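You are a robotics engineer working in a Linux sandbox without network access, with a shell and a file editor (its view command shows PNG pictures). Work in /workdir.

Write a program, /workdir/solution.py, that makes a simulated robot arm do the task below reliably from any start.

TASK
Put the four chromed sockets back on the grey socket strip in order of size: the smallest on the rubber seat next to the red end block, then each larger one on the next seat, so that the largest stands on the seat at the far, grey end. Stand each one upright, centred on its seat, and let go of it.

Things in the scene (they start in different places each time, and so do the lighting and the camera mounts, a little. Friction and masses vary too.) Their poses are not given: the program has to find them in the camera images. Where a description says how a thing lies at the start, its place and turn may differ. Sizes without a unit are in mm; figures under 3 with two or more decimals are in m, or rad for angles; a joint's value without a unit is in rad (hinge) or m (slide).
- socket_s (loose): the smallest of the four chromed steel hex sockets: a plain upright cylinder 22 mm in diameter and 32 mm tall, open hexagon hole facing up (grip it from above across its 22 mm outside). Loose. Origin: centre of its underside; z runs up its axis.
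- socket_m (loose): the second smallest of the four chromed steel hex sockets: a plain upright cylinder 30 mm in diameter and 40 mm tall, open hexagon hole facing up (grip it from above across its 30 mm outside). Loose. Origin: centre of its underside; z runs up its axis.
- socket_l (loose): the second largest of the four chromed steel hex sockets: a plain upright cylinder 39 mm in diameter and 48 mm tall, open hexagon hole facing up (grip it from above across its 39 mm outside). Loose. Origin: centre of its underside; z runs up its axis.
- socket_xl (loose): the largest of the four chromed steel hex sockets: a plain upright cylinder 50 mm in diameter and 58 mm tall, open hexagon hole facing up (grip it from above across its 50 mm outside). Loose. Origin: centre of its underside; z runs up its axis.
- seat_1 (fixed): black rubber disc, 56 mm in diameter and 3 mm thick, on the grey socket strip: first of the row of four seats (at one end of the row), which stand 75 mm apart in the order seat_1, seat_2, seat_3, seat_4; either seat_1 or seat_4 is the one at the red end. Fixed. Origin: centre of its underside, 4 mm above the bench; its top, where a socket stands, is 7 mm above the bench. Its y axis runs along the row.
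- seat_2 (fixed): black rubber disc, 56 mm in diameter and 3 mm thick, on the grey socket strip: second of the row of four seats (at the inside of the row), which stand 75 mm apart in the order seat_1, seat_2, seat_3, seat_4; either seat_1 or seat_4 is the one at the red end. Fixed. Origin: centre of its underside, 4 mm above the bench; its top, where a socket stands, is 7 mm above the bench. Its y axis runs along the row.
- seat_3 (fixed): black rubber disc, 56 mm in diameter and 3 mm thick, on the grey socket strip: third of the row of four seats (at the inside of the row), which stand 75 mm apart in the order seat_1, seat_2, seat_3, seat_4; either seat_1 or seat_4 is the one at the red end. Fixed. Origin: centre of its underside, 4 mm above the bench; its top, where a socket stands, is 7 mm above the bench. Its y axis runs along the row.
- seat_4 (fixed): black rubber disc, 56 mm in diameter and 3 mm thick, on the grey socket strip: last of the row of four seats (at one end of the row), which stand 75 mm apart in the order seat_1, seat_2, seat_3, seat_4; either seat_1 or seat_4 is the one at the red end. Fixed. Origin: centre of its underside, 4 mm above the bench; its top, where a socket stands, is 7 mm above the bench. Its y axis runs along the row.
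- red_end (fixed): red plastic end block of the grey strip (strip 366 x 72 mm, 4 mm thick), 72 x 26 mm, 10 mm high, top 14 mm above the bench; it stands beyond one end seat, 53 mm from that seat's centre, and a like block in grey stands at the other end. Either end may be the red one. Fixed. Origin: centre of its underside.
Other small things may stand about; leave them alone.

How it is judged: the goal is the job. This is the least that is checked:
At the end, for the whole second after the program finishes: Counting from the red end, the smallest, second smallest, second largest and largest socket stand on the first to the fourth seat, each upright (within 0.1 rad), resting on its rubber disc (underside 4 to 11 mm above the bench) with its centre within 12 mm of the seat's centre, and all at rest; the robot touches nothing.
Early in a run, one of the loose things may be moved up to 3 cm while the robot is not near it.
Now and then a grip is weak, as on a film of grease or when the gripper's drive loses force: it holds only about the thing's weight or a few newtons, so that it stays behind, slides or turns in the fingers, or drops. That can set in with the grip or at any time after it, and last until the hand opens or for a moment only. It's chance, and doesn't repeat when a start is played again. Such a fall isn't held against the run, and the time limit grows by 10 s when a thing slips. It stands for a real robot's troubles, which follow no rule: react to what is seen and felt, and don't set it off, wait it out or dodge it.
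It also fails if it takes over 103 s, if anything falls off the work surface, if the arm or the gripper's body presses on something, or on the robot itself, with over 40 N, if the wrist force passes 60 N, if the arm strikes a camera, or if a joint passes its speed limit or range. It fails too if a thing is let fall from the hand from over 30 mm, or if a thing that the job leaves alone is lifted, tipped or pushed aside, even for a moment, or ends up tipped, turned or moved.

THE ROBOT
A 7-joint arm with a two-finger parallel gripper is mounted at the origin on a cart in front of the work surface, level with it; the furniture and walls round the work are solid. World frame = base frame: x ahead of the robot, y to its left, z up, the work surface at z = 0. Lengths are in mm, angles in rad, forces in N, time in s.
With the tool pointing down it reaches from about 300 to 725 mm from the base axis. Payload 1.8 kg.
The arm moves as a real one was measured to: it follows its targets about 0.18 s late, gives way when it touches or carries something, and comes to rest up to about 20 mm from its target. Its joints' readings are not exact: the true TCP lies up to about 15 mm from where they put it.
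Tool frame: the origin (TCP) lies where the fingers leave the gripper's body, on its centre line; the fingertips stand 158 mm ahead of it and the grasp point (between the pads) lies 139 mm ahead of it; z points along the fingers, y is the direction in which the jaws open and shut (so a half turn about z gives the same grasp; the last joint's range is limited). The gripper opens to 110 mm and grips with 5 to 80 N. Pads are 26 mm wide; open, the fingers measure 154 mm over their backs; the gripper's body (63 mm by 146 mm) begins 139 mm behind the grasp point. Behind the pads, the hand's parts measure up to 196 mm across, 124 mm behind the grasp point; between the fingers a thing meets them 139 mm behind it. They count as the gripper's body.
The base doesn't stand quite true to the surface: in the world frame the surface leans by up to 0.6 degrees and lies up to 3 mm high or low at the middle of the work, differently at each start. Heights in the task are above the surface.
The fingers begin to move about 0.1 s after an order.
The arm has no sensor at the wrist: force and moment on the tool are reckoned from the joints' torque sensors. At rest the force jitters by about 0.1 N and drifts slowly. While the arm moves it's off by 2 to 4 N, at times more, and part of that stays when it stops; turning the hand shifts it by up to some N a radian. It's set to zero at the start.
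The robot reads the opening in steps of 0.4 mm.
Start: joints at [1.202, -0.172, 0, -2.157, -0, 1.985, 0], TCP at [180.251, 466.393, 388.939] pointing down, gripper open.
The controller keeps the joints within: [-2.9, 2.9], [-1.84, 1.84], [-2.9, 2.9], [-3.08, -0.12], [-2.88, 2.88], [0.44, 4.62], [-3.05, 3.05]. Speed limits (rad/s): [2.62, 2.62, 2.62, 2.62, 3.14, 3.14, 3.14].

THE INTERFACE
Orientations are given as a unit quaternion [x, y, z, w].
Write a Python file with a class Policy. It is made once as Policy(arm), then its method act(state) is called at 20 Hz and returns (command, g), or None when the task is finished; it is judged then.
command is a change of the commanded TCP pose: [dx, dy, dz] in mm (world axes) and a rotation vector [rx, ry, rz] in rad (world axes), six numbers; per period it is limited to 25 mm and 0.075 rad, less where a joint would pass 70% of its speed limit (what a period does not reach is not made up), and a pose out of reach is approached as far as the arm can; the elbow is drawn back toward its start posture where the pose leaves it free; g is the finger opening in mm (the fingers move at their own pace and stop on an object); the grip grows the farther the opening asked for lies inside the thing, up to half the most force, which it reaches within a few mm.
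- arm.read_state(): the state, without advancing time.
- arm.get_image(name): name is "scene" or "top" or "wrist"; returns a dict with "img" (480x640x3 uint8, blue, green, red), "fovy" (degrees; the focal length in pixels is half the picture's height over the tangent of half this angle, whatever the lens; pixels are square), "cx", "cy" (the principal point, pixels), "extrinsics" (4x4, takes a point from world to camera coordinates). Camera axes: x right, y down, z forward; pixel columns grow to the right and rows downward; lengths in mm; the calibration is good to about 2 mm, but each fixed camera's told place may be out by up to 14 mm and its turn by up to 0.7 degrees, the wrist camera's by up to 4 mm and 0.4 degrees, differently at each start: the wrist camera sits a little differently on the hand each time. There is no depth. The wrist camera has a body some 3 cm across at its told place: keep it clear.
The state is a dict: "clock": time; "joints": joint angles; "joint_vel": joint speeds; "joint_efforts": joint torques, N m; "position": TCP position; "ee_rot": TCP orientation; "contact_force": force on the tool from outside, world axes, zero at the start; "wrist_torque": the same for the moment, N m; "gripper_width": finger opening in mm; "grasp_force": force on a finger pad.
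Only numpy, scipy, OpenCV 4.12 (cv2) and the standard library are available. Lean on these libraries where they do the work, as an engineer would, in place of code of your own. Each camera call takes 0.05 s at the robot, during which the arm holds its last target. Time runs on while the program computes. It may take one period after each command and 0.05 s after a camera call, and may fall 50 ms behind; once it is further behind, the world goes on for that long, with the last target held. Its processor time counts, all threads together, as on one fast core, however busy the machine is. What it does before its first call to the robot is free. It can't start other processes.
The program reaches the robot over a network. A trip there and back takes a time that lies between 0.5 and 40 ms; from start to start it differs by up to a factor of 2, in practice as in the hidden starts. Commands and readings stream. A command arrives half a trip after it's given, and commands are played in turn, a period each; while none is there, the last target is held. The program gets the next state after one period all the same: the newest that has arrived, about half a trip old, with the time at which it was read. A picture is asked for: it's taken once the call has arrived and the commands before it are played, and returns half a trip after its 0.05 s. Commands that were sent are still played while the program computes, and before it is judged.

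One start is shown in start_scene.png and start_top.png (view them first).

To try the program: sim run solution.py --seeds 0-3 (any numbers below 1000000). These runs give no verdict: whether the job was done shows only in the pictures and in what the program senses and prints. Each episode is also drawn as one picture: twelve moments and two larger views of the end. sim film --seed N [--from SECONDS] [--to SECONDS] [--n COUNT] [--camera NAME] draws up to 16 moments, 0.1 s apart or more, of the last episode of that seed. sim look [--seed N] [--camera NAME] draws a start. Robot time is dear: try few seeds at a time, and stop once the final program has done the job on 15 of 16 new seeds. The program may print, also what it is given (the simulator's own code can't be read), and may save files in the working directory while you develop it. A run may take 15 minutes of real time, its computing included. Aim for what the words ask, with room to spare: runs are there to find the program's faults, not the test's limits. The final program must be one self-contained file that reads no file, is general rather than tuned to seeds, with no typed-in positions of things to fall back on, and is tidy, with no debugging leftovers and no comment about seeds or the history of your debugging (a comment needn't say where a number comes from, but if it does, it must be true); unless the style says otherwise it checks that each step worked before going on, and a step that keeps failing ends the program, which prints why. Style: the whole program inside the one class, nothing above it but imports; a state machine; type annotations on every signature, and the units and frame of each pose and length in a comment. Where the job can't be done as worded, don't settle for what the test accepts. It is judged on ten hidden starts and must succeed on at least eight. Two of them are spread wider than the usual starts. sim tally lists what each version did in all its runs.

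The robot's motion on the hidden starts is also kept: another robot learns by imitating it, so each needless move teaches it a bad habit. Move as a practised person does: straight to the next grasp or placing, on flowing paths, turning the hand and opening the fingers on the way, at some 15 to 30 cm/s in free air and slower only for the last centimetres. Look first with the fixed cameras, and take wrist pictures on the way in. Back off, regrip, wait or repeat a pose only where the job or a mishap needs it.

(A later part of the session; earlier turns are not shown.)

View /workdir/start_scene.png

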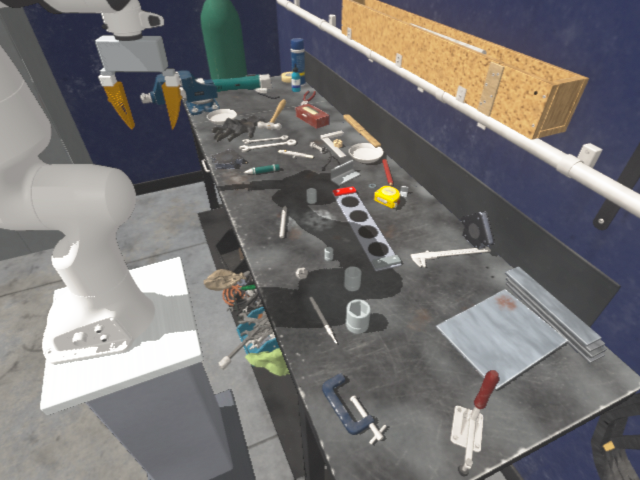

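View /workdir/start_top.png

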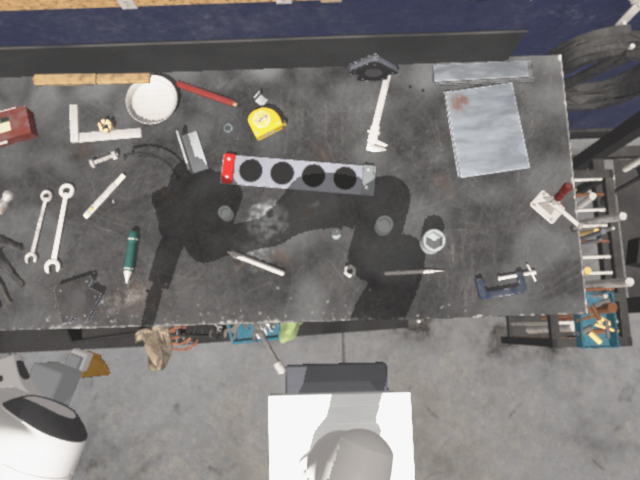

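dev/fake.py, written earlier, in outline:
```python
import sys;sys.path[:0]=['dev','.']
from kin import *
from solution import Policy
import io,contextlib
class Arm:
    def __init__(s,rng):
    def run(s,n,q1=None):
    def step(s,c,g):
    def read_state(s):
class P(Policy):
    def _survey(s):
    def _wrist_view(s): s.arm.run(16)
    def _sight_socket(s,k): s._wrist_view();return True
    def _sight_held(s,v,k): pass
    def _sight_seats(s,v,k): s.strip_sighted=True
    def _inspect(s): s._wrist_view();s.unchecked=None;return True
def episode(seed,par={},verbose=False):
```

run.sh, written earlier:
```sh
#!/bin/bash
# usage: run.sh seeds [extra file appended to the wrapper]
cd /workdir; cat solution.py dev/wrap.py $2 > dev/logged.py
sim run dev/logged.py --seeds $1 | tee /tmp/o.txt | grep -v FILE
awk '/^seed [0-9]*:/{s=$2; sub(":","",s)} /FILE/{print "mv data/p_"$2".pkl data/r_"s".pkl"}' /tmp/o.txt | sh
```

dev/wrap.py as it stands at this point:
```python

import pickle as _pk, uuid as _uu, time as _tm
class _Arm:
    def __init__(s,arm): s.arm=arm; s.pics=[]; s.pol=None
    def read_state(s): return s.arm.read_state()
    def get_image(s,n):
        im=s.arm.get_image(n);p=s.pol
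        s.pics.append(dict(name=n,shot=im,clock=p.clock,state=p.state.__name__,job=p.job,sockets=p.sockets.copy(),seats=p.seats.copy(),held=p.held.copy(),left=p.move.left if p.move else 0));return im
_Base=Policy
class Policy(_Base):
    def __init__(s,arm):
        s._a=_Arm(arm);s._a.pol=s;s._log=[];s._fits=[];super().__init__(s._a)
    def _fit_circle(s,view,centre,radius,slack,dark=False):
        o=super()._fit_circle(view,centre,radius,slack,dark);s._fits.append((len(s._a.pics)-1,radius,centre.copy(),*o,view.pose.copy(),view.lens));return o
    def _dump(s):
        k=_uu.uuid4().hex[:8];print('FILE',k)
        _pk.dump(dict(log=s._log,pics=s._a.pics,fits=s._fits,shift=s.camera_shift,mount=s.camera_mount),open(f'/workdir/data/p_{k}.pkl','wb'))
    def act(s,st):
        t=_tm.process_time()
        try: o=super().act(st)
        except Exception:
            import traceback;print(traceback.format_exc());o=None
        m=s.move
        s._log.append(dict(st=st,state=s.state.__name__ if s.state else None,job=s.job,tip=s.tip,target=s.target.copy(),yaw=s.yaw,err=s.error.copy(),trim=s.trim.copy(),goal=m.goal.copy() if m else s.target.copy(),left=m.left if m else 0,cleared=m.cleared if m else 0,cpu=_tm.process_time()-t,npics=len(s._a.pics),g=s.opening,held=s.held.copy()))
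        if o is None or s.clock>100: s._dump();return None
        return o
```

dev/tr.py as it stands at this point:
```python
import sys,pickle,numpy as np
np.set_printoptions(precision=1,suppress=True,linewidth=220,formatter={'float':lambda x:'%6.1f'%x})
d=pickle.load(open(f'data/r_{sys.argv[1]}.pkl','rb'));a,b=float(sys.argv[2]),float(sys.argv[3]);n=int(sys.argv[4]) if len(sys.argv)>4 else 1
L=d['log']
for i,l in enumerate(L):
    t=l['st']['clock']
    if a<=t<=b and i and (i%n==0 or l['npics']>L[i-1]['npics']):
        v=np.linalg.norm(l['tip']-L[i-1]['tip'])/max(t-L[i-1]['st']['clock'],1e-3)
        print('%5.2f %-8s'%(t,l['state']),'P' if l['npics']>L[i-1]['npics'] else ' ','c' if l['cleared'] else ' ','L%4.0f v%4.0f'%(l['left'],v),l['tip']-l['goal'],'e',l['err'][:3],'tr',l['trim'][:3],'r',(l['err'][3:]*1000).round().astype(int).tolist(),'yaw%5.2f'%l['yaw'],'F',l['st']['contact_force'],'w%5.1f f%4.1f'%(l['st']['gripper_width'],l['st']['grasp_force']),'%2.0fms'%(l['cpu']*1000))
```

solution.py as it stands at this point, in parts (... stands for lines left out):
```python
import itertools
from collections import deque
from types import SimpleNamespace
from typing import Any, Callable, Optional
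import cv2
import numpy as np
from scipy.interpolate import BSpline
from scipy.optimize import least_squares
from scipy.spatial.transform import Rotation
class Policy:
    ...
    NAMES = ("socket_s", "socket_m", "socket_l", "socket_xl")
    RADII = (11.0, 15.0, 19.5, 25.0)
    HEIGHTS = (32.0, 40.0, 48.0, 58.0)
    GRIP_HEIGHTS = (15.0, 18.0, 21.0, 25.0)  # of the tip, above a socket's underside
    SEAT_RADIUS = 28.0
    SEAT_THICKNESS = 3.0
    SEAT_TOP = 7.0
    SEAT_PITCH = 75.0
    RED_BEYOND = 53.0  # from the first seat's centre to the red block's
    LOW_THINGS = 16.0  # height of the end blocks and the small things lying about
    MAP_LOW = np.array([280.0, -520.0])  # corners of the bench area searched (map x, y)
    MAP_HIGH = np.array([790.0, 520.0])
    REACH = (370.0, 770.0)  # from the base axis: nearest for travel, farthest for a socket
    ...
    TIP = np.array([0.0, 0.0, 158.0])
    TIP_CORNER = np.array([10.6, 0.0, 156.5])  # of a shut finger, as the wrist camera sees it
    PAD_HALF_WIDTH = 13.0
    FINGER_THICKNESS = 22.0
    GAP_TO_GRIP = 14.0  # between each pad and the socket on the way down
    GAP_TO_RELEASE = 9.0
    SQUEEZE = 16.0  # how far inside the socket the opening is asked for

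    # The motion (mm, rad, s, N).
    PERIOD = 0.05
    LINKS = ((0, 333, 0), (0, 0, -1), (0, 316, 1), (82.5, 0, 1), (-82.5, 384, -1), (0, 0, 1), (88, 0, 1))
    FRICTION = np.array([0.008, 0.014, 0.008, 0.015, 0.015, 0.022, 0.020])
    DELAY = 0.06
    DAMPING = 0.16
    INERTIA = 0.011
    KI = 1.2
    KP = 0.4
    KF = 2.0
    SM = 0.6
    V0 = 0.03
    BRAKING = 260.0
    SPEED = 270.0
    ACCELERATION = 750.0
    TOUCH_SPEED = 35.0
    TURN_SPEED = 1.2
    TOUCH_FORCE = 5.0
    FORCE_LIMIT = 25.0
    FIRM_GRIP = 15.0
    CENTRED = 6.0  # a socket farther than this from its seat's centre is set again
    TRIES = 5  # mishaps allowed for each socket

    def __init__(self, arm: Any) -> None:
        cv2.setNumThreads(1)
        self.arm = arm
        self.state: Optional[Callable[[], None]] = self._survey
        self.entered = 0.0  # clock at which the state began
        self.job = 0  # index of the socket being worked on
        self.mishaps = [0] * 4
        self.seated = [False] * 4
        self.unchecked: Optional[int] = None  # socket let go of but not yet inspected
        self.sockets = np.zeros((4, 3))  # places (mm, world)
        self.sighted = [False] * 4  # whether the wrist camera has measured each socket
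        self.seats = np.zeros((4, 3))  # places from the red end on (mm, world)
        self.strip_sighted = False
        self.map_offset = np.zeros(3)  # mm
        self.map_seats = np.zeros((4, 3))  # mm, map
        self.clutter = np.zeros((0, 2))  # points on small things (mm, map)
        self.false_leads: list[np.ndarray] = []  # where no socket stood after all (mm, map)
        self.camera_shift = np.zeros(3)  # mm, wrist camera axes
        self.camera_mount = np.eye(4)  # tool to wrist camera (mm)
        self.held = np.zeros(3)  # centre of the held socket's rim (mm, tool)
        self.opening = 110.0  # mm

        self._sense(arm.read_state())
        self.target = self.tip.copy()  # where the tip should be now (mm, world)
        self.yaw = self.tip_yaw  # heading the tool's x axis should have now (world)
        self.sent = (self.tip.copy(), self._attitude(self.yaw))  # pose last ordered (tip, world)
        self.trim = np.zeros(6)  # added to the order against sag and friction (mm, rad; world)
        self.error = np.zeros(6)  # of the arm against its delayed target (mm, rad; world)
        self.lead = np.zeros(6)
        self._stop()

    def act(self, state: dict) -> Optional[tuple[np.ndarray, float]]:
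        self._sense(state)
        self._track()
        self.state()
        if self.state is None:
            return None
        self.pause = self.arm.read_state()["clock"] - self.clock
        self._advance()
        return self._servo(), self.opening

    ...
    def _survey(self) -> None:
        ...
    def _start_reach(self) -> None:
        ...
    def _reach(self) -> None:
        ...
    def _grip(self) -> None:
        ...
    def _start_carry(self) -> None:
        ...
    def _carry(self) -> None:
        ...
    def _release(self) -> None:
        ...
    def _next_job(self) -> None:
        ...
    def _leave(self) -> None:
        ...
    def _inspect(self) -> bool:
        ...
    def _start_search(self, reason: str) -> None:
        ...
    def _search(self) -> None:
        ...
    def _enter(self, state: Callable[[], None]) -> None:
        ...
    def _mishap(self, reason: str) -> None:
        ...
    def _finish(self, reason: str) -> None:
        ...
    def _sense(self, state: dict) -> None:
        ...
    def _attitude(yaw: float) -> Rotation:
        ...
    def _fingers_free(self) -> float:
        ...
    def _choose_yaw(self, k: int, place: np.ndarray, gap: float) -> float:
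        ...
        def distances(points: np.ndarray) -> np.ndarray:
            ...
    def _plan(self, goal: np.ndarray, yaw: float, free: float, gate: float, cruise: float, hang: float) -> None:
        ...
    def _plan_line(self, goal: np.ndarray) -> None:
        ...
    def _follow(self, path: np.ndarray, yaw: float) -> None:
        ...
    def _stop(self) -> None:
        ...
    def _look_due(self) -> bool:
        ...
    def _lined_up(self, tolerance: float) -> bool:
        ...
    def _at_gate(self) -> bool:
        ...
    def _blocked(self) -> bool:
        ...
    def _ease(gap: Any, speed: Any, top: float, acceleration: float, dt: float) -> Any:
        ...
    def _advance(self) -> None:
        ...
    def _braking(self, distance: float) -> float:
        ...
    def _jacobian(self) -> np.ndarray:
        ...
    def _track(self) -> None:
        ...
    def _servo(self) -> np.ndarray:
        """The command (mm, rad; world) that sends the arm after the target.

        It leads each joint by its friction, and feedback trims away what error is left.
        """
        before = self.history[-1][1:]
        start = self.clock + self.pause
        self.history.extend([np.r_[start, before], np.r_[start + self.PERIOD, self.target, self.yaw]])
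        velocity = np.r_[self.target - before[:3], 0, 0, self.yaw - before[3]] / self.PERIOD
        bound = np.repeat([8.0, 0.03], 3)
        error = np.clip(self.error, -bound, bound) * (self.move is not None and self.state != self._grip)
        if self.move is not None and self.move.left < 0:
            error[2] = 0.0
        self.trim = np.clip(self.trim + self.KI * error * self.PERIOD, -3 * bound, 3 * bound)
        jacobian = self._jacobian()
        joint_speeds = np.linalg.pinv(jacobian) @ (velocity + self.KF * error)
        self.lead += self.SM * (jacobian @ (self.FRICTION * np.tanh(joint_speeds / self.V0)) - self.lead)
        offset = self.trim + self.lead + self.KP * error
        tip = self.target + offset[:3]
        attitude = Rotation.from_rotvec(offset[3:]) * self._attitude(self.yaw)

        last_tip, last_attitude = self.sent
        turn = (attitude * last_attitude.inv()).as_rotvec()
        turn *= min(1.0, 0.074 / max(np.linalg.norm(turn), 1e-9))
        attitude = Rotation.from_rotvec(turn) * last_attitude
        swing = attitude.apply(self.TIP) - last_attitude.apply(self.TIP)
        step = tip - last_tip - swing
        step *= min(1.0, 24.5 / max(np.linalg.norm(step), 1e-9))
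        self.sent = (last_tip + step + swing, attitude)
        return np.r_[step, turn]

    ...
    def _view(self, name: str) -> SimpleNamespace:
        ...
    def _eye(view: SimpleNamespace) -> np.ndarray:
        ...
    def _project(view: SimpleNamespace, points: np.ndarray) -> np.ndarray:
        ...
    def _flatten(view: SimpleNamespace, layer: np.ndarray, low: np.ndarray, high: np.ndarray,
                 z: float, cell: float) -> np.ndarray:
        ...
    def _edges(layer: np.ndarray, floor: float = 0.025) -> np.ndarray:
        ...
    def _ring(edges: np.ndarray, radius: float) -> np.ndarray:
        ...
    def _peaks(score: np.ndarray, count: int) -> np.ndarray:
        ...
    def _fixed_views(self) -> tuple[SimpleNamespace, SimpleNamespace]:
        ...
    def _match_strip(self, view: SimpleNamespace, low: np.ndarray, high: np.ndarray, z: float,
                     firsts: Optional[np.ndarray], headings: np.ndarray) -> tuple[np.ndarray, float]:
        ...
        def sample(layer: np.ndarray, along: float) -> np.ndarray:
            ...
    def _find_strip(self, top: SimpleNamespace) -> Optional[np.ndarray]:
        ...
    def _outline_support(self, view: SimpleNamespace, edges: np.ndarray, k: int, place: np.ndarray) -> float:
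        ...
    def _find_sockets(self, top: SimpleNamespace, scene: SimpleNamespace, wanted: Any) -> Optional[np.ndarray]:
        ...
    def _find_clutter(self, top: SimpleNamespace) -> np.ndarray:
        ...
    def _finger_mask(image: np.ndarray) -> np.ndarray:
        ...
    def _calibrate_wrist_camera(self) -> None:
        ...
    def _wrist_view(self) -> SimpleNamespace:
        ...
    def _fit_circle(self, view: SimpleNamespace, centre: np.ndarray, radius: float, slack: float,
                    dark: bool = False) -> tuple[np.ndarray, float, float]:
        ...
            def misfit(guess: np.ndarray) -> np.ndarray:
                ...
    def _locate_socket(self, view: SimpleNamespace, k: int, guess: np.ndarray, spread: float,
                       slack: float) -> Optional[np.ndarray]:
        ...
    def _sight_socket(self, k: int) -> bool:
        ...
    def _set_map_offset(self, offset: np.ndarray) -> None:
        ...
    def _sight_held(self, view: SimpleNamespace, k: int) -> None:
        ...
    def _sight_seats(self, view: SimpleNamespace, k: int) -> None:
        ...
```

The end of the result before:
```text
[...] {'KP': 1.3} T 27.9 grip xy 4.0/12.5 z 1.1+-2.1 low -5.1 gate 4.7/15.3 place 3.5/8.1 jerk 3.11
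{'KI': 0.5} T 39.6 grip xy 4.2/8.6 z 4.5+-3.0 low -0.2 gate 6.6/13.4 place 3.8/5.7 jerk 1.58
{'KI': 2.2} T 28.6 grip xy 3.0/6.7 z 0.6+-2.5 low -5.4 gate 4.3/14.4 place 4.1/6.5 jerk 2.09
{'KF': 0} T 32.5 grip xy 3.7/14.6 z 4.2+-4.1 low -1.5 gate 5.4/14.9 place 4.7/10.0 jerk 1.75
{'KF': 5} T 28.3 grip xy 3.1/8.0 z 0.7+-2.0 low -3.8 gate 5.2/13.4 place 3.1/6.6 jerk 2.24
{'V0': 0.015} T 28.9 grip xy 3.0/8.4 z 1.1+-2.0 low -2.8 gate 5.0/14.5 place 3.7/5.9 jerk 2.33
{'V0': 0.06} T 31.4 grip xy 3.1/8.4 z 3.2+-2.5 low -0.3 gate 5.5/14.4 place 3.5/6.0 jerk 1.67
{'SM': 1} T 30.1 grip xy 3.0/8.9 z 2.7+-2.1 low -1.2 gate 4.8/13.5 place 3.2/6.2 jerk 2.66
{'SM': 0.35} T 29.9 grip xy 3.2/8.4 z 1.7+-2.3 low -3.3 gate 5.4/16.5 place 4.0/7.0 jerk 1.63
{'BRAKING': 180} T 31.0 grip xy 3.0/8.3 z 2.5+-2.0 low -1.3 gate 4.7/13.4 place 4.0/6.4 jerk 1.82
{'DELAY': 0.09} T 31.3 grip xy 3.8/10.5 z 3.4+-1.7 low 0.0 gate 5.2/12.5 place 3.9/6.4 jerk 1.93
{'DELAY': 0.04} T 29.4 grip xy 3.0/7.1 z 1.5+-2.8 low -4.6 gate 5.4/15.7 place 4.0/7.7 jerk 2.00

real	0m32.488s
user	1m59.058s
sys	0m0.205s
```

```bash
cd /workdir; export OMP_NUM_THREADS=1; python3 -c "
import sys;sys.path.insert(0,'dev')
from fake import *
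np.set_printoptions(suppress=True,formatter={'float':lambda x:'%6.1f'%x})
print(episode(1,{},True))" | awk 'NR%2==0 || NR>560' | head -190
```

```text
0.45 _reach 604 False [-263.2  453.8  210.9] [   0.0    0.0    0.0] [   0.0    0.0    0.0] [   6.1   -1.1    1.3]
0.55 _reach 591 False [-262.9  453.7  210.9] [  -0.0   -0.3    0.0] [  -0.0   -0.0    0.0] [   9.2   -1.5    1.6]
0.65 _reach 570 False [-259.3  452.1  211.1] [  -1.9   -1.6   -0.1] [  -0.2   -0.2   -0.0] [  10.9   -1.5    1.8]
0.75 _reach 543 False [-251.4  445.7  211.2] [  -5.4   -2.9   -0.4] [  -0.7   -0.5   -0.1] [  11.6   -1.9    1.8]
0.85 _reach 516 False [-239.4  433.1  211.1] [  -9.4   -3.9   -1.1] [  -1.6   -0.9   -0.2] [  11.7   -2.3    1.7]
0.95 _reach 489 False [-225.0  414.7  210.3] [ -12.9   -4.4   -2.8] [  -2.6   -1.4   -0.4] [  11.4   -2.7    1.5]
1.05 _reach 462 False [-210.3  392.5  208.4] [ -14.9   -4.0   -5.3] [  -3.5   -1.9   -1.0] [  11.0   -3.0    1.4]
1.15 _reach 435 False [-196.3  368.5  204.6] [ -15.8   -2.8   -7.5] [  -4.5   -2.3   -1.8] [  10.4   -3.3    1.2]
1.25 _reach 408 False [-183.1  344.0  198.7] [ -15.8   -1.1   -8.5] [  -5.5   -2.5   -2.8] [   9.8   -3.6    1.0]
1.35 _reach 381 False [-170.6  319.6  190.8] [ -15.2    0.8   -8.2] [  -6.4   -2.5   -3.7] [   9.2   -3.8    0.8]
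1.45 _reach 354 False [-158.7  295.5  181.6] [ -14.1    2.5   -7.1] [  -7.4   -2.2   -4.6] [   8.6   -3.9    0.6]
1.55 _reach 327 False [-147.3  271.9  172.0] [ -12.6    3.8   -5.7] [  -8.3   -1.8   -5.4] [   8.0   -4.0    0.4]
1.65 _reach 300 False [-136.1  248.8  162.4] [ -10.8    4.7   -4.4] [  -9.3   -1.3   -5.9] [   7.4   -4.1    0.3]
1.75 _reach 273 False [-125.1  225.9  153.1] [  -9.0    5.4   -3.5] [ -10.3   -0.6   -6.4] [   6.6   -4.3   -0.4]
1.85 _reach 246 False [-114.1  203.0  144.1] [  -7.1    6.0   -2.9] [ -11.2    0.1   -6.7] [   4.4   -6.3   -6.1]
1.95 _reach 219 False [-103.1  180.3  135.6] [  -5.2    6.5   -2.7] [ -11.8    0.8   -7.0] [   2.6   -7.7   -9.6]
2.05 _reach 192 False [ -91.2  158.7  129.1] [  -4.2    5.9   -4.5] [ -12.4    1.6   -7.5] [   2.1   -7.7   -9.7]
2.15 _reach 165 False [ -79.0  137.2  122.2] [  -3.5    5.1   -5.7] [ -12.8    2.2   -8.2] [  10.0   -5.3   -2.0]
2.33 _reach 138 False [ -61.0   99.7  105.7] [   1.1    3.7   -2.4] [ -12.9    2.7   -8.7] [  14.4   -5.1    2.1]
2.43 _reach 111 False [ -57.9   84.0   95.7] [   7.1    3.6    2.6] [ -12.3    3.1   -8.5] [  14.9   -5.8    2.6]
2.61 _reach 86 False [ -53.4   66.6   87.8] [  12.3    4.3    6.0] [ -11.3    3.6   -7.9] [  14.5   -5.7    2.6]
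2.71 _reach 64 False [ -35.4   33.9   79.5] [  13.0    4.7    6.3] [ -10.4    4.2   -7.1] [   4.3   -1.1   -3.7]
2.89 _reach 45 False [ -26.9   21.1   76.3] [  12.6    3.6    4.4] [  -9.4    4.7   -6.5] [  -3.3    2.3   -8.8]
2.99 _reach 33 False [ -16.5   12.2   59.9] [  12.8   -5.8    2.6] [  -8.4    4.1   -6.2] [  -4.1    1.9   -9.2]
3.09 _reach 27 False [ -13.5   10.1   49.2] [  12.2   -7.8    2.5] [  -7.5    3.2   -5.9] [   2.1    0.0   -4.9]
3.19 _reach 25 False [  -9.9    5.0   38.4] [   9.6   -4.5    2.2] [  -6.5    2.5   -5.6] [   7.1   -1.3   -0.2]
3.29 _reach 25 False [  -8.1   -0.6   28.8] [   8.1    0.6    3.1] [  -5.6    2.4   -5.3] [   3.2   -0.4    0.4]
3.39 _reach 25 False [ -10.3   -4.2   21.8] [  10.3    4.1    5.2] [  -4.6    2.8   -4.8] [   5.4    1.8    3.1]
3.49 _reach 25 False [ -11.5   -4.7   19.0] [  11.4    4.8    6.0] [  -3.6    3.4   -4.1] [   7.8    3.2    5.1]
3.59 _reach 25 False [ -11.1   -3.4   19.2] [  11.0    3.5    5.4] [  -2.7    3.9   -3.4] [   8.4    3.0    5.2]
3.69 _reach 25 False [ -11.0   -2.3   19.4] [  10.9    2.5    5.3] [  -1.7    4.2   -2.7] [   8.5    2.4    5.1]
3.79 _reach 25 False [ -10.9   -1.9   19.6] [  10.8    2.1    5.3] [  -0.8    4.5   -2.1] [   8.5    2.1    5.1]
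3.89 _reach 25 False [ -10.7   -2.0   19.8] [  10.7    2.1    5.2] [   0.2    4.7   -1.5] [   8.5    2.0    5.0]
3.99 _reach 25 False [ -10.5   -2.1   20.0] [  10.4    2.3    5.0] [   1.2    5.0   -0.9] [   8.4    2.0    4.9]
4.09 _reach 25 False [ -10.2   -2.1   20.2] [  10.1    2.2    4.8] [   2.1    5.2   -0.3] [   8.3    1.9    4.7]
4.19 _reach 25 False [ -10.1   -1.8   20.3] [  10.0    2.0    4.7] [   3.1    5.5    0.3] [   8.2    1.8    4.5]
4.29 _reach 25 False [ -10.0   -1.5   20.5] [   9.9    1.6    4.5] [   4.0    5.7    0.8] [   8.1    1.5    4.3]
4.39 _reach 25 False [  -9.6   -1.2   20.8] [   9.5    1.3    4.2] [   5.0    5.9    1.3] [   8.0    1.3    4.0]
4.49 _reach 25 False [  -8.7   -1.0   21.3] [   8.7    1.2    3.7] [   6.0    6.0    1.8] [   7.7    1.1    3.4]
4.59 _reach 25 False [  -7.6   -1.0   22.0] [   7.5    1.1    3.0] [   6.9    6.1    2.2] [   7.1    1.0    2.7]
4.69 _reach 25 False [  -6.3   -0.8   22.9] [   6.2    1.0    2.1] [   7.7    6.3    2.4] [   6.3    0.9    2.1]
4.79 _reach 23 True [  -4.8   -0.7   23.8] [   4.8    0.8    1.2] [   8.3    6.4    2.6] [   4.2    1.1   -1.9]
4.89 _reach 14 True [  -3.9   -0.4   24.4] [   3.9    0.5    0.5] [   8.8    6.4    2.7] [  -2.6    1.6   -7.6]
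4.99 _reach 5 True [  -1.7    0.6   24.8] [   1.7   -0.5   -1.4] [   9.1    6.4    2.6] [  -3.3    1.7   -8.3]
5.09 _reach 1 True [   3.9    2.1   23.4] [  -4.0   -2.1   -5.3] [   8.8    6.2    2.1] [   0.4    0.6   -5.9]
5.19 _reach 0 True [   8.9    2.7   18.4] [  -8.9   -2.6   -7.6] [   7.9    5.9    1.2] [  -4.0   -1.1   -5.4]
5.29 _reach 0 True [   9.2    1.3   10.8] [  -9.2   -1.2   -6.1] [   6.9    5.7    0.4] [  -6.8   -1.0   -5.1]
5.39 _reach 0 True [   4.7   -0.7    3.6] [  -4.7    0.7   -2.3] [   6.3    5.7    0.0] [  -6.2    0.1   -3.3]
5.49 _reach 0 True [   2.1   -1.6   -0.0] [  -2.1    1.6    0.0] [   5.9    5.9   -0.0] [  -3.5    1.0   -0.9]
5.59 _grip 0 True [   1.9   -1.4   -0.3] [  -1.9    1.4    0.1] [   5.9    5.9   -0.0] [  -0.6    0.2   -0.1]
5.69 _grip 0 True [   1.9   -1.2   -0.3] [  -1.9    1.2    0.1] [   5.9    5.9   -0.0] [  -0.1    0.0   -0.0]
5.79 _grip 0 True [   1.9   -1.2   -0.4] [  -1.9    1.2    0.3] [   5.9    5.9   -0.0] [  -0.0    0.0   -0.0]
5.89 _carry 301 False [-195.1  122.3   -7.0] [  -1.9    1.2    0.3] [   5.7    6.0    0.0] [   0.3   -1.1    5.2]
5.99 _carry 287 False [-195.1  122.2   -7.0] [  -1.9    1.3    0.8] [   5.5    6.2    0.1] [   4.7   -2.9    8.5]
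6.09 _carry 267 False [-196.2  121.7   -6.6] [  -0.8    1.8    3.9] [   5.3    6.4    0.5] [   6.1   -6.3    9.4]
6.27 _carry 240 False [-200.8  120.2   -3.3] [   4.4    3.0    9.4] [   5.7    6.7    1.3] [   1.0   -6.4    2.3]
6.37 _carry 213 False [-201.6  113.1   18.6] [  12.9    5.2   12.1] [   6.6    7.3    2.3] [  -2.0   -5.7   -1.5]
6.47 _carry 186 False [-191.8  107.9   31.7] [  12.9    4.3    8.6] [   7.6    7.9    3.2] [  -2.5   -5.5   -2.1]
6.57 _carry 159 False [-172.5  100.5   44.0] [   9.9    1.4    1.6] [   8.6    8.1    3.7] [  -2.7   -5.5   -2.3]
6.67 _carry 132 False [-149.1   90.6   52.7] [   7.4   -1.7   -4.9] [   9.5    8.0    3.3] [  -2.8   -5.7   -2.5]
6.77 _carry 107 False [-126.0   78.0   55.8] [   6.9   -3.4   -7.5] [  10.3    7.6    2.4] [  -2.9   -5.9   -2.7]
6.95 _carry 85 False [ -87.9   50.9   50.0] [   8.5   -1.1   -1.8] [  11.2    7.4    1.9] [  -3.2   -5.8   -3.0]
7.05 _carry 65 False [ -71.9   38.7   44.0] [   7.5    1.7    4.0] [  12.2    7.5    2.2] [  -3.4   -4.6   -3.3]
7.23 _carry 48 False [ -55.9   27.5   42.4] [   6.0    3.7    5.5] [  12.9    7.9    2.9] [  -3.3   -2.2   -3.6]
7.33 _carry 34 False [ -28.7    9.0   43.9] [   3.1    7.0    2.3] [  13.4    8.7    3.2] [   7.0   -0.4   -1.5]
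7.43 _carry 23 False [ -16.5    3.5   44.4] [   0.6    6.5   -0.5] [  13.5    9.5    3.2] [   6.7    1.8   -4.6]
7.53 _carry 15 False [  -4.4    2.2   41.9] [  -3.4    2.7   -3.8] [  13.2   10.0    2.9] [  -0.1    2.6  -10.7]
7.63 _carry 10 True [   0.5    3.0   32.4] [  -3.3   -1.2   -3.0] [  12.8    9.9    2.4] [  -1.7    1.0  -11.7]
7.73 _carry 6 True [  -0.6    2.6   18.9] [   0.0   -2.3    1.9] [  12.7    9.7    2.5] [  -0.5   -0.3  -10.1]
7.83 _carry 2 True [  -1.3    1.4    8.9] [   1.4   -1.5    4.8] [  12.8    9.4    3.0] [   0.7   -0.3   -8.6]
7.93 _carry -1 True [  -0.5    0.2    3.6] [   0.7   -0.4    4.9] [  13.0    9.4    3.3] [   0.2    0.3   -9.3]
8.03 _carry -5 True [   0.9   -0.2    1.5] [  -0.8    0.1    2.8] [  12.9    9.4    3.3] [  -0.5    0.6   -9.9]
8.13 _carry -8 True [   2.9    0.0    0.5] [  -2.9   -0.1    0.2] [  12.6    9.4    3.3] [  -1.0    0.3  -10.1]
8.48 _reach 286 False [ 153.5   32.4    1.0] [  -2.2   -1.3    2.5] [  12.4    9.2    3.6] [   2.6   -2.1   10.4]
8.58 _reach 273 False [ 154.9   32.5    2.2] [  -3.6   -1.3    1.7] [  12.0    9.1    3.9] [   3.2   -3.5   12.6]
8.68 _reach 253 False [ 154.1   32.3    4.2] [  -2.8   -1.2    3.1] [  11.6    8.9    4.2] [  -4.1   -1.4    7.0]
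8.86 _reach 226 False [ 150.5   33.1    7.9] [   0.6   -1.9    8.3] [  11.6    8.7    5.0] [ -10.6   -0.8    2.0]
8.96 _reach 199 False [ 141.1   35.5   27.3] [   7.8   -4.8   16.5] [  12.5    8.2    5.9] [  -3.4   -7.0    3.3]
9.06 _reach 172 False [ 141.4   35.5   44.3] [   3.2   -5.7   15.1] [  13.1    7.5    6.9] [   0.6  -12.6    4.3]
9.24 _reach 145 False [ 143.3   32.5   65.6] [ -10.7   -5.2    9.0] [  12.4    6.9    7.8] [   1.0  -13.9    4.4]
9.34 _reach 118 False [ 122.8   19.4   95.5] [ -24.2    0.8   -6.9] [  11.5    6.9    7.3] [   0.5  -13.9    4.2]
9.52 _reach 92 False [ 106.2   12.7  103.4] [ -25.6    3.9  -13.0] [  10.5    7.3    6.4] [   0.2  -13.5    4.0]
9.62 _reach 69 False [  69.0    5.2  102.9] [ -23.9    4.1  -13.6] [   9.5    7.8    5.4] [   0.2   -9.5    2.1]
9.80 _reach 50 False [  51.8    3.7   99.4] [ -22.7    2.3  -13.7] [   8.6    8.1    4.4] [  -2.7   -1.4  -10.1]
9.90 _reach 38 False [  29.7    2.6   80.8] [ -22.2   -1.1  -13.1] [   7.6    8.0    3.5] [  -3.5    0.4  -11.6]
10.00 _reach 32 False [  22.7    2.3   69.7] [ -20.1   -1.8  -12.9] [   6.7    7.8    2.5] [  -3.5   -0.5  -11.1]
10.10 _reach 30 False [  19.1    1.2   59.5] [ -18.5   -1.1  -14.0] [   5.7    7.7    1.6] [  -5.0   -0.8   -8.2]
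10.20 _reach 30 False [  15.8   -0.4   49.3] [ -15.8    0.4  -12.5] [   4.7    7.7    0.6] [  -7.6    0.5   -7.2]
10.30 _reach 30 False [  11.6   -0.9   41.8] [ -11.6    0.9   -9.8] [   3.8    7.8   -0.4] [  -4.4    0.0   -5.5]
10.40 _reach 30 False [   9.5   -0.6   38.2] [  -9.4    0.6   -8.1] [   2.8    7.9   -1.3] [  -1.5   -0.7   -3.1]
10.50 _reach 30 False [   7.0    0.3   35.9] [  -6.8   -0.3   -6.3] [   1.9    7.9   -2.1] [  -0.4   -1.3   -1.6]
10.60 _reach 30 False [   5.0    0.5   33.3] [  -4.8   -0.5   -3.6] [   1.3    7.8   -2.6] [  -0.5   -1.3   -1.2]
10.70 _reach 24 True [   3.7    0.4   31.0] [  -3.5   -0.3   -1.1] [   0.8    7.8   -2.9] [  -3.9    1.1   -9.4]
10.80 _reach 13 True [   2.4    0.8   29.6] [  -2.2   -0.7   -0.1] [   0.5    7.7   -2.9] [  -4.3    2.6  -10.9]
10.90 _reach 4 True [   3.3    1.2   28.9] [  -3.2   -1.1   -2.7] [   0.2    7.6   -3.1] [  -4.3    2.1  -10.9]
11.00 _reach 1 True [   6.3    0.5   25.9] [  -6.2   -0.5   -6.9] [  -0.5    7.5   -3.8] [  -3.5    0.3   -9.8]
11.10 _reach 0 True [   8.4   -1.0   19.2] [  -8.4    1.0   -8.4] [  -1.4    7.5   -4.8] [  -5.8    0.7   -7.9]
11.20 _reach 0 True [   7.6   -2.1   10.7] [  -7.6    2.1   -6.3] [  -2.3    7.8   -5.6] [  -7.0    1.7   -6.3]
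11.30 _reach 0 True [   4.1   -1.4    3.9] [  -4.1    1.4   -2.8] [  -2.9    8.0   -6.0] [  -4.0    1.2   -3.3]
11.40 _reach 0 True [   2.7   -0.4    1.3] [  -2.7    0.4   -1.5] [  -3.3    8.0   -6.2] [  -1.7    0.4   -1.3]
11.50 _reach 0 True [   2.0    0.2    0.8] [  -2.0   -0.2   -1.1] [  -3.5    8.0   -6.4] [  -0.8   -0.1   -0.8]
11.60 _grip 0 True [   1.0    0.4    0.2] [  -1.0   -0.4   -0.4] [  -3.5    8.0   -6.4] [  -0.1   -0.0   -0.1]
11.70 _grip 0 True [   0.5    0.3   -0.1] [  -0.5   -0.3   -0.0] [  -3.5    8.0   -6.4] [  -0.0   -0.0   -0.0]
11.80 _grip 0 True [   0.6    0.4   -0.1] [  -0.6   -0.4    0.1] [  -3.5    8.0   -6.4] [  -0.0   -0.0   -0.0]
11.90 _carry 250 False [-146.9 -105.4   -7.0] [  -0.6   -0.6    0.1] [  -3.6    8.0   -6.4] [  -1.7   -0.8    5.2]
12.00 _carry 237 False [-146.9 -105.5   -7.0] [  -0.6   -0.5    0.6] [  -3.7    7.9   -6.3] [   3.0   -2.3    9.3]
12.10 _carry 216 False [-147.4 -105.9   -6.7] [  -0.0   -0.1    3.7] [  -3.7    7.9   -6.0] [   6.1    1.4   10.6]
12.28 _carry 190 False [-150.8 -103.9   -3.7] [   3.8   -1.7    9.5] [  -3.4    7.7   -5.1] [   2.2    6.0    2.3]
12.38 _carry 163 False [-157.2  -92.7   13.6] [  17.5   -7.7   17.0] [  -2.4    6.9   -4.2] [  -0.1    8.6   -2.1]
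12.48 _carry 136 False [-150.4  -84.4   24.3] [  20.0   -9.4   15.9] [  -1.5    5.9   -3.2] [  -0.7    8.8   -2.8]
12.58 _carry 110 False [-132.7  -73.0   35.0] [  18.0   -9.4   10.7] [  -0.5    5.0   -2.3] [  -1.1    8.2   -2.9]
12.76 _carry 88 False [ -92.8  -49.6   46.2] [  13.6   -7.4    2.1] [   0.4    4.0   -1.7] [  -1.7    7.6   -3.3]
12.86 _carry 68 False [ -76.6  -40.6   46.0] [  12.0   -5.8    2.4] [   1.4    3.3   -1.4] [  -1.9    7.7   -3.5]
13.04 _carry 50 False [ -61.9  -31.9   45.6] [  11.6   -4.3    2.5] [   2.4    2.7   -1.1] [  -2.0    8.1   -3.6]
13.14 _carry 36 False [ -37.0  -17.6   41.8] [  10.6   -1.3    4.8] [   3.3    2.5   -0.6] [   9.4    7.2   -1.0]
13.24 _carry 24 False [ -24.8  -12.0   39.7] [   7.9   -0.1    4.8] [   4.3    2.5   -0.0] [  10.2    3.7   -1.7]
13.34 _carry 15 False [ -13.8   -8.0   36.5] [   5.3    1.8    2.6] [   5.0    2.6    0.4] [   4.0    1.8   -6.9]
13.44 _carry 12 False [  -6.8   -6.7   29.3] [   3.6    4.4    1.2] [   5.4    3.1    0.5] [   5.1    1.9   -5.1]
13.54 _carry 12 False [  -4.4   -6.8   18.8] [   3.7    6.3    3.0] [   5.9    3.8    0.8] [   3.1    2.8    0.4]
13.64 _carry 12 False [  -5.0   -6.7   10.0] [   5.2    6.8    5.7] [   6.4    4.6    1.4] [   3.3    3.2    3.9]
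13.74 _carry 12 False [  -6.3   -6.2    6.8] [   6.6    6.3    6.0] [   7.2    5.4    2.2] [   5.4    3.0    5.3]
13.84 _carry 12 False [  -5.7   -5.1    7.2] [   5.9    5.2    4.6] [   7.9    6.0    2.8] [   5.8    2.6    4.7]
13.94 _carry 12 False [  -5.0   -3.8    7.7] [   5.1    3.9    4.0] [   8.6    6.5    3.3] [   5.4    2.0    4.1]
14.04 _carry 12 False [  -4.8   -3.0    7.8] [   4.7    2.9    4.0] [   9.1    6.9    3.7] [   5.1    1.6    3.9]
14.14 _carry 12 False [  -4.7   -2.6    7.8] [   4.7    2.5    4.1] [   9.7    7.2    4.2] [   5.0    1.3    4.0]
14.24 _carry 12 False [  -4.7   -2.5    7.8] [   4.7    2.5    4.1] [  10.3    7.5    4.7] [   4.9    1.2    4.0]
14.34 _carry 12 False [  -4.7   -2.5    7.8] [   4.7    2.4    4.2] [  10.8    7.8    5.2] [   4.9    1.2    4.0]
14.44 _carry 12 False [  -4.7   -2.2    7.8] [   4.7    2.1    4.2] [  11.4    8.1    5.7] [   4.9    1.1    4.1]
14.54 _carry 12 False [  -4.7   -1.7    7.8] [   4.6    1.6    4.2] [  11.9    8.3    6.2] [   4.9    0.9    4.1]
14.64 _carry 12 False [  -4.5   -1.1    7.9] [   4.5    1.1    4.1] [  12.5    8.5    6.7] [   4.8    0.6    4.0]
14.74 _carry 12 False [  -4.3   -0.7    8.1] [   4.3    0.7    3.9] [  13.0    8.5    7.2] [   4.6    0.4    3.9]
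14.84 _carry 12 False [  -4.1   -0.5    8.3] [   4.0    0.4    3.7] [  13.5    8.6    7.6] [   4.4    0.3    3.7]
14.94 _carry 12 False [  -3.9   -0.3    8.4] [   3.8    0.3    3.6] [  14.0    8.6    8.1] [   4.2    0.2    3.6]
15.04 _carry 12 False [  -3.8   -0.2    8.5] [   3.7    0.2    3.5] [  14.4    8.7    8.5] [   4.1    0.1    3.5]
15.14 _carry 12 False [  -3.7   -0.1    8.5] [   3.7    0.0    3.5] [  14.9    8.7    8.9] [   4.0    0.0    3.4]
15.24 _carry 12 False [  -3.7    0.2    8.5] [   3.6   -0.2    3.5] [  15.3    8.7    9.3] [   4.0   -0.1    3.4]
15.34 _carry 12 False [  -3.6    0.4    8.6] [   3.5   -0.4    3.4] [  15.7    8.6    9.7] [   3.9   -0.2    3.4]
15.44 _carry 10 True [  -3.4    0.6    8.7] [   3.4   -0.6    3.3] [  16.1    8.6   10.1] [   2.5   -0.2   -3.6]
15.54 _carry 6 True [  -3.3    0.7    8.8] [   3.2   -0.7    3.1] [  16.5    8.5   10.5] [   1.4   -0.2   -7.7]
15.64 _carry 2 True [  -1.7    0.8    9.2] [   1.7   -0.8    1.6] [  16.8    8.4   10.8] [   1.2   -0.3   -8.3]
15.74 _carry -1 True [   2.5    0.7   10.0] [  -2.5   -0.7   -1.9] [  16.6    8.3   10.8] [   0.6   -0.3   -8.7]
15.84 _carry -5 True [   5.8    0.6    9.6] [  -5.8   -0.6   -4.8] [  16.0    8.2   10.8] [  -0.6   -0.3   -9.0]
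15.94 _carry -8 True [   6.6    0.6    7.5] [  -6.6   -0.6   -6.3] [  15.2    8.1   10.8] [  -1.7   -0.3   -9.3]
16.04 _carry -12 True [   5.3    0.7    4.5] [  -5.3   -0.7   -6.8] [  14.6    8.1   10.8] [  -1.3   -0.3   -9.3]
16.14 _carry -12 True [   3.8    0.8    1.2] [  -3.8   -0.8   -7.2] [  14.0    8.0   10.8] [  -4.3   -0.2   -2.8]
16.49 _reach 477 False [ 118.9  315.2    2.8] [  -1.2   -1.3    0.7] [  14.0    7.8   10.9] [   3.0   -0.6   10.3]
16.59 _reach 464 False [ 120.5  315.6    4.1] [  -2.7   -1.7   -0.1] [  13.7    7.6   10.9] [   4.2   -1.1   12.7]
16.77 _reach 443 False [ 121.0  315.6    6.6] [  -3.3   -1.7    0.8] [  13.3    7.4   10.9] [   4.4   -1.0   13.1]
16.87 _reach 416 False [ 118.1  315.7   19.0] [  -0.4   -2.0    4.7] [  13.2    7.2   11.5] [  -1.1   -4.2    9.2]
16.97 _reach 389 False [ 117.7  314.3   29.6] [  -0.3   -1.3    6.7] [  13.2    7.0   12.2] [ -10.3   -6.5    2.1]
17.07 _reach 362 False [ 114.1  308.3   44.4] [   1.9    1.1   10.6] [  13.3    7.0   13.2] [  -2.0   -7.2    3.2]
17.17 _reach 335 False [ 109.0  296.5   63.7] [   3.1    2.4   10.7] [  13.7    7.3   14.2] [   2.2   -7.3    4.0]
17.27 _reach 308 False [ 112.3  277.0   86.7] [  -6.9    3.8    0.8] [  13.2    7.7   14.6] [   2.6   -7.3    4.1]
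17.37 _reach 281 False [ 112.3  251.2  103.9] [ -15.6    6.6  -10.3] [  12.3    8.4   13.8] [   1.4   -7.3    3.9]
17.47 _reach 254 False [ 105.0  223.4  112.3] [ -17.7    9.4  -16.7] [  11.3    9.4   12.9] [  -1.3   -6.9    3.3]
17.57 _reach 227 False [  94.1  196.8  113.9] [ -16.4   10.4  -18.2] [  10.4   10.3   11.9] [  -5.3   -5.9    2.0]
17.67 _reach 200 False [  82.0  171.9  112.1] [ -13.9    9.7  -16.7] [   9.4   11.3   10.9] [  -9.1   -4.5    0.3]
17.77 _reach 173 False [  69.8  147.7  109.7] [ -11.2    8.5  -14.6] [   8.4   12.2   10.0] [ -10.3   -3.8   -2.2]
17.95 _reach 146 False [  57.8  123.4  107.6] [  -8.7    7.4  -12.5] [   7.5   13.2    9.0] [ -10.5   -3.5   -6.5]
18.05 _reach 119 False [  39.7   86.0  105.9] [  -5.8    4.4  -10.9] [   6.8   13.8    8.1] [  -1.9   -6.8   -3.1]
18.15 _reach 93 False [  32.1   70.1  106.1] [  -4.7    2.9  -11.1] [   6.2   14.1    7.1] [   1.9   -8.9   -4.6]
18.33 _reach 70 False [  13.5   38.7  101.2] [   0.2   -2.2   -9.2] [   5.9   14.1    6.1] [  -4.3   -5.5  -11.9]
18.51 _reach 52 False [   3.7   27.2   93.6] [   4.3   -5.8   -5.8] [   6.3   13.5    5.4] [  -3.5   -1.1  -13.2]
18.61 _reach 41 False [  -2.5   12.9   73.4] [   4.4   -7.8   -4.0] [   6.9   12.6    4.8] [  -2.7    0.5  -13.0]
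18.71 _reach 36 False [  -1.5    8.2   62.5] [   2.1   -6.5   -3.8] [   7.2   11.8    4.4] [   0.4   -2.0   -9.3]
18.81 _reach 32 True [   1.2    4.2   53.1] [  -1.0   -3.7   -4.9] [   7.2   11.2    3.8] [   0.1   -1.4   -9.3]
18.91 _reach 22 True [   2.7    1.3   45.8] [  -2.6   -1.2   -5.3] [   6.9   11.0    3.2] [  -2.1    2.2  -12.7]
19.01 _reach 10 True [   3.3    0.6   40.7] [  -3.3   -0.6   -6.3] [   6.5   10.9    2.5] [  -2.5    3.0  -13.2]
19.11 _reach 3 True [   5.5    0.4   35.8] [  -5.5   -0.3   -9.3] [   6.0   10.9    1.5] [  -2.8    2.3  -13.0]
19.21 _reach 0 True [   7.3   -1.3   28.5] [  -7.3    1.3  -11.4] [   5.1   11.0    0.6] [  -3.2    0.7  -11.1]
19.31 _reach 0 True [   6.8   -3.3   19.2] [  -6.8    3.3  -10.7] [   4.3   11.3   -0.4] [  -6.1    3.1   -7.9]
19.41 _reach 0 True [   4.2   -3.0   10.9] [  -4.2    3.0   -7.9] [   3.7   11.7   -1.3] [  -4.1    2.6   -7.0]
19.51 _reach 0 True [   2.9   -0.9    6.9] [  -2.9    0.9   -6.5] [   3.3   11.9   -2.1] [  -1.9    0.8   -5.8]
19.61 _reach 0 True [   3.3    1.0    6.1] [  -3.3   -1.0   -6.4] [   2.9   11.8   -2.9] [  -1.5   -0.5   -5.5]
19.71 _reach 0 True [   3.1    1.8    5.7] [  -3.1   -1.8   -6.0] [   2.6   11.6   -3.6] [  -1.4   -1.3   -5.2]
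19.81 _reach 0 True [   2.7    1.1    5.4] [  -2.7   -1.1   -5.6] [   2.4   11.5   -4.0] [  -0.5   -0.6   -2.0]
19.91 _grip 0 True [   2.8    0.1    5.4] [  -2.8   -0.1   -5.5] [   2.4   11.5   -4.0] [  -0.1   -0.1   -0.3]
20.01 _grip 0 True [   3.1    0.7    5.4] [  -3.1   -0.7   -5.4] [   2.4   11.5   -4.0] [  -0.0   -0.0   -0.1]
20.11 _grip 514 False [-110.8 -386.4   -7.0] [  -3.7   -1.6   -5.3] [   2.2   11.4   -4.3] [  -2.2   -0.2    4.1]
20.21 _carry 504 False [-110.6 -386.0   -7.1] [  -3.9   -2.0   -5.1] [   1.7   11.2   -4.9] [  -0.5   -3.0    9.8]
20.31 _carry 487 False [-111.1 -386.7   -7.1] [  -3.4   -1.3   -3.6] [   1.3   11.0   -5.4] [   1.6   -4.0   12.1]
20.41 _carry 463 False [-112.9 -386.6   -7.2] [  -1.6   -1.4    2.4] [   1.0   10.9   -5.4] [   4.0    1.2   11.5]
20.59 _carry 436 False [-121.0 -375.8    2.0] [   6.9  -11.0   18.7] [   1.4   10.2   -4.4] [  -4.2   11.2    2.3]
20.69 _carry 409 False [-122.7 -368.5   13.9] [   9.3  -15.9   21.4] [   2.4    9.3   -3.5] [   4.8    5.2    3.5]
20.79 _carry 382 False [-116.8 -360.4   29.2] [   6.3  -14.3   19.9] [   3.2    8.3   -2.5] [   6.2    4.2    3.7]
20.89 _carry 355 False [-103.3 -347.0   45.3] [  -1.9   -9.6   13.2] [   3.2    7.4   -1.6] [   6.3    4.3    3.8]
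20.99 _carry 328 False [ -91.4 -325.0   55.8] [  -6.9   -8.2    7.1] [   2.5    6.4   -0.7] [   5.8    4.7    3.8]
21.09 _carry 301 False [ -82.4 -299.0   61.4] [  -8.4   -8.5    3.0] [   1.6    5.4   -0.2] [   5.1    5.2    3.7]
21.19 _carry 274 False [ -75.6 -272.6   63.9] [  -7.4   -8.7    0.6] [   0.7    4.5   -0.1] [   4.4    5.6    3.5]
21.29 _carry 247 False [ -70.2 -246.5   64.4] [  -5.1   -8.5   -0.1] [  -0.0    3.5   -0.1] [   3.3    6.1    3.0]
```

```bash
cd /workdir; python3 - <<'E'
s=open('solution.py').read()
a=s.index("        bound = np.repeat([8.0");b=s.index("        tip = self.target + offset[:3]")
s=s[:a]+'''        error = self.error * (self.move is not None and self.state != self._grip)
        if self.move is not None and self.move.left < 0:
            error[2] = 0.0
        jacobian = self._jacobian()
        speeds, errors = (np.linalg.pinv(jacobian) @ np.c_[velocity, error]).T
        errors = np.clip(errors, -self.EB, self.EB)
        calm = 1 / (1 + (np.linalg.norm(self.model_speed[:3]) / self.VC) ** 2)
        self.trim = np.clip(self.trim + self.KI * calm * errors * self.PERIOD, -0.05, 0.05)
        lead = self.FS * self.FRICTION * np.tanh((speeds + self.KF * errors) / self.V0) + self.LS * self.EXTRA_LAG * speeds
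        self.lead += self.SM * (lead - self.lead)
        offset = jacobian @ (self.trim + self.lead + self.KP * errors)
'''+s[b:]
s=s.replace("    BRAKING = 260.0\n","    BRAKING = 260.0\n    EB = 0.03\n    VC = 100.0\n    FS = 1.0\n    LS = 1.0\n    EXTRA_LAG = np.array([-0.04, 0.025, -0.04, 0.035, 0.0, -0.01, -0.04])\n")
s=s.replace("self.trim = np.zeros(6)  # added to the order against sag and friction (mm, rad; world)","self.trim = np.array([0, -0.012, 0, 0, 0, 0, 0])")
s=s.replace("self.lead = np.zeros(6)","self.lead = np.zeros(7)")
s=s.replace("self.sent = (self.tip.copy(), self._attitude(self.yaw))","self.sent = (self.tip + (self._jacobian() @ [0, -0.010, 0, 0, 0, 0, 0])[:3], self._attitude(self.yaw))")
s=s.replace("    KP = 0.4","    KP = 0.8").replace("KI = 1.2","KI = 2.0").replace("KF = 2.0","KF = 3.0")
open('solution.py','w').write(s)
E
export OMP_NUM_THREADS=1; time python3 dev/fake.py "[{},dict(FS=0),dict(FS=1.3),dict(LS=0),dict(KP=.3),dict(KP=1.3),dict(KP=1.8),dict(KI=.5),dict(KI=4),dict(KF=0),dict(KF=6),dict(V0=.015),dict(V0=.06),dict(SM=1),dict(SM=.35),dict(BRAKING=180),dict(DELAY=.09),dict(DELAY=.04),dict(VC=50),dict(VC=200)]"
```

```text
{} T 28.6 grip xy 3.2/5.5 z 2.7+-1.6 low -0.5 gate 4.5/10.1 place 3.1/6.3 jerk 2.46
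{'FS': 0} T 30.4 grip xy 3.4/7.9 z 2.4+-2.3 low -1.6 gate 5.4/12.2 place 3.0/7.9 jerk 1.72
{'FS': 1.3} T 27.3 grip xy 2.8/6.2 z 2.5+-1.5 low -0.6 gate 4.1/10.5 place 3.6/7.4 jerk 2.95
{'LS': 0} T 28.7 grip xy 2.9/6.2 z 1.8+-1.8 low -2.2 gate 5.2/11.6 place 3.1/6.0 jerk 2.39
{'KP': 0.3} T 28.9 grip xy 2.8/5.0 z 2.8+-1.6 low -0.5 gate 4.8/12.5 place 3.4/6.8 jerk 2.14
{'KP': 1.3} T 28.3 grip xy 4.0/9.9 z 1.6+-2.0 low -5.2 gate 4.7/12.6 place 4.1/14.8 jerk 3.21
{'KP': 1.8} T 28.8 grip xy 8.8/17.5 z 1.2+-4.6 low -15.3 gate 8.9/23.0 place 6.6/17.7 jerk 5.81
{'KI': 0.5} T 27.9 grip xy 4.0/6.5 z 3.2+-1.8 low -1.5 gate 4.7/11.5 place 3.7/9.4 jerk 2.53
{'KI': 4} T 28.3 grip xy 2.8/5.5 z 1.6+-1.5 low -1.6 gate 4.1/9.8 place 3.4/8.1 jerk 2.54
{'KF': 0} T 29.6 grip xy 4.1/7.5 z 4.3+-2.4 low -0.6 gate 4.6/13.8 place 3.8/10.9 jerk 2.24
{'KF': 6} T 28.1 grip xy 3.9/7.5 z 1.9+-1.5 low -1.6 gate 4.6/10.2 place 3.3/7.1 jerk 2.77
{'V0': 0.015} T 27.9 grip xy 3.3/7.8 z 2.0+-1.6 low -1.8 gate 4.5/10.1 place 3.5/8.6 jerk 2.89
{'V0': 0.06} T 29.2 grip xy 3.4/6.8 z 3.4+-1.8 low -0.6 gate 4.6/10.5 place 2.7/7.1 jerk 2.18
{'SM': 1} T 28.7 grip xy 3.5/6.6 z 3.0+-1.2 low 0.0 gate 4.7/9.9 place 3.3/6.2 jerk 3.26
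{'SM': 0.35} T 27.8 grip xy 3.0/5.5 z 2.1+-1.8 low -2.0 gate 4.5/10.4 place 2.9/6.5 jerk 2.12
{'BRAKING': 180} T 29.7 grip xy 3.1/6.1 z 2.9+-1.3 low 0.0 gate 4.2/8.8 place 2.6/5.4 jerk 2.28
{'DELAY': 0.09} T 28.3 grip xy 4.4/7.9 z 3.0+-1.1 low 0.0 gate 4.4/10.8 place 3.4/5.4 jerk 2.52
{'DELAY': 0.04} T 27.9 grip xy 2.7/6.2 z 1.8+-1.7 low -1.1 gate 4.6/11.1 place 3.0/6.1 jerk 2.54
{'VC': 50} T 28.3 grip xy 3.5/5.8 z 2.8+-1.6 low -0.8 gate 4.4/11.2 place 3.2/6.9 jerk 2.51
{'VC': 200} T 28.2 grip xy 3.1/6.1 z 2.5+-1.6 low -0.4 gate 4.4/11.5 place 3.3/8.2 jerk 2.51

real	0m36.337s
user	2m19.053s
sys	0m0.136s
```

```bash
cd /workdir; python3 - <<'E'
s=open('solution.py').read()
s=s.replace("    KP = 0.8","    KP = 0.6").replace("KI = 2.0","KI = 3.0").replace("SM = 0.6","SM = 0.45").replace("DELAY = 0.06","DELAY = 0.05").replace("BRAKING = 260.0","BRAKING = 220.0")
s=s.replace('''        self.state()
        if self.state is None:
''','''        if self.clock > self.entered + self.PATIENCE:
            self._finish(f"giving up: {self.state.__name__.strip('_')} does not come to an end")
        else:
            self.state()
        if self.state is None:
''')
s=s.replace("    TRIES = 5 ","    PATIENCE = 12.0  # longest stay in one state\n    TRIES = 4 ")
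open('solution.py','w').write(s)
s=open('dev/wrap.py').read()
s=s.replace("s.clock>100","s.clock>75").replace("held=s.held.copy()))","held=s.held.copy(),cmd=None if o is None else o[0],pause=getattr(s,'pause',0)))")
open('dev/wrap.py','w').write(s)
s=open('dev/tr.py').read()
s=s.replace("'tr',l['trim'][:3],","'tr',(l['trim']*1000).round().astype(int).tolist(),")
open('dev/tr.py','w').write(s)
E
time dev/run.sh 1-2
```

```text
seed 1: ran (26.8 s, 0.28 s of it while the program computed)
  peaks (forces smoothed over 0.04 s; joint_speed as a share of its limit): {'wrist_N': 12.7, 'joint_speed': 0.35}
  printed:
      6.9 s  socket_s does not stand centred on its seat
     11.6 s  socket_s stands 8.3 mm from its seat's centre
     11.6 s  socket_s does not stand centred on its seat
     15.9 s  socket_s stands 2.4 mm from its seat's centre
     24.1 s  socket_m stands 12.5 mm from its seat's centre
     24.1 s  socket_m does not stand centred on its seat
     25.0 s  socket_m is not in sight
     25.2 s  socket_m is not in sight
     25.3 s  socket_m is not in sight
     25.4 s  socket_m is not in sight
     25.4 s  giving up: socket_m is not in sight
seed 2: ran (52.57 s, 0.31 s of it while the program computed)
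  peaks (forces smoothed over 0.04 s; joint_speed as a share of its limit): {'wrist_N': 10.83, 'joint_speed': 0.26}
  printed:
      8.7 s  socket_s stands 4.7 mm from its seat's centre
     16.3 s  socket_m stands 10.7 mm from its seat's centre
     16.3 s  socket_m does not stand centred on its seat
     21.1 s  socket_m stands 11.9 mm from its seat's centre
     21.1 s  socket_m does not stand centred on its seat
     25.3 s  socket_m stands 1.8 mm from its seat's centre
     32.6 s  no firm grip on socket_l
     43.5 s  socket_l stands 4.0 mm from its seat's centre
     50.3 s  socket_xl stands 4.0 mm from its seat's centre
     51.2 s  all four sockets stand on their seats
seed 1 drawn, picture: /workdir/pics/film_21_1.png
seed 2 drawn, picture: /workdir/pics/film_21_2.png
2 run

real	1m19.060s
user	0m0.048s
sys	0m0.017s
```

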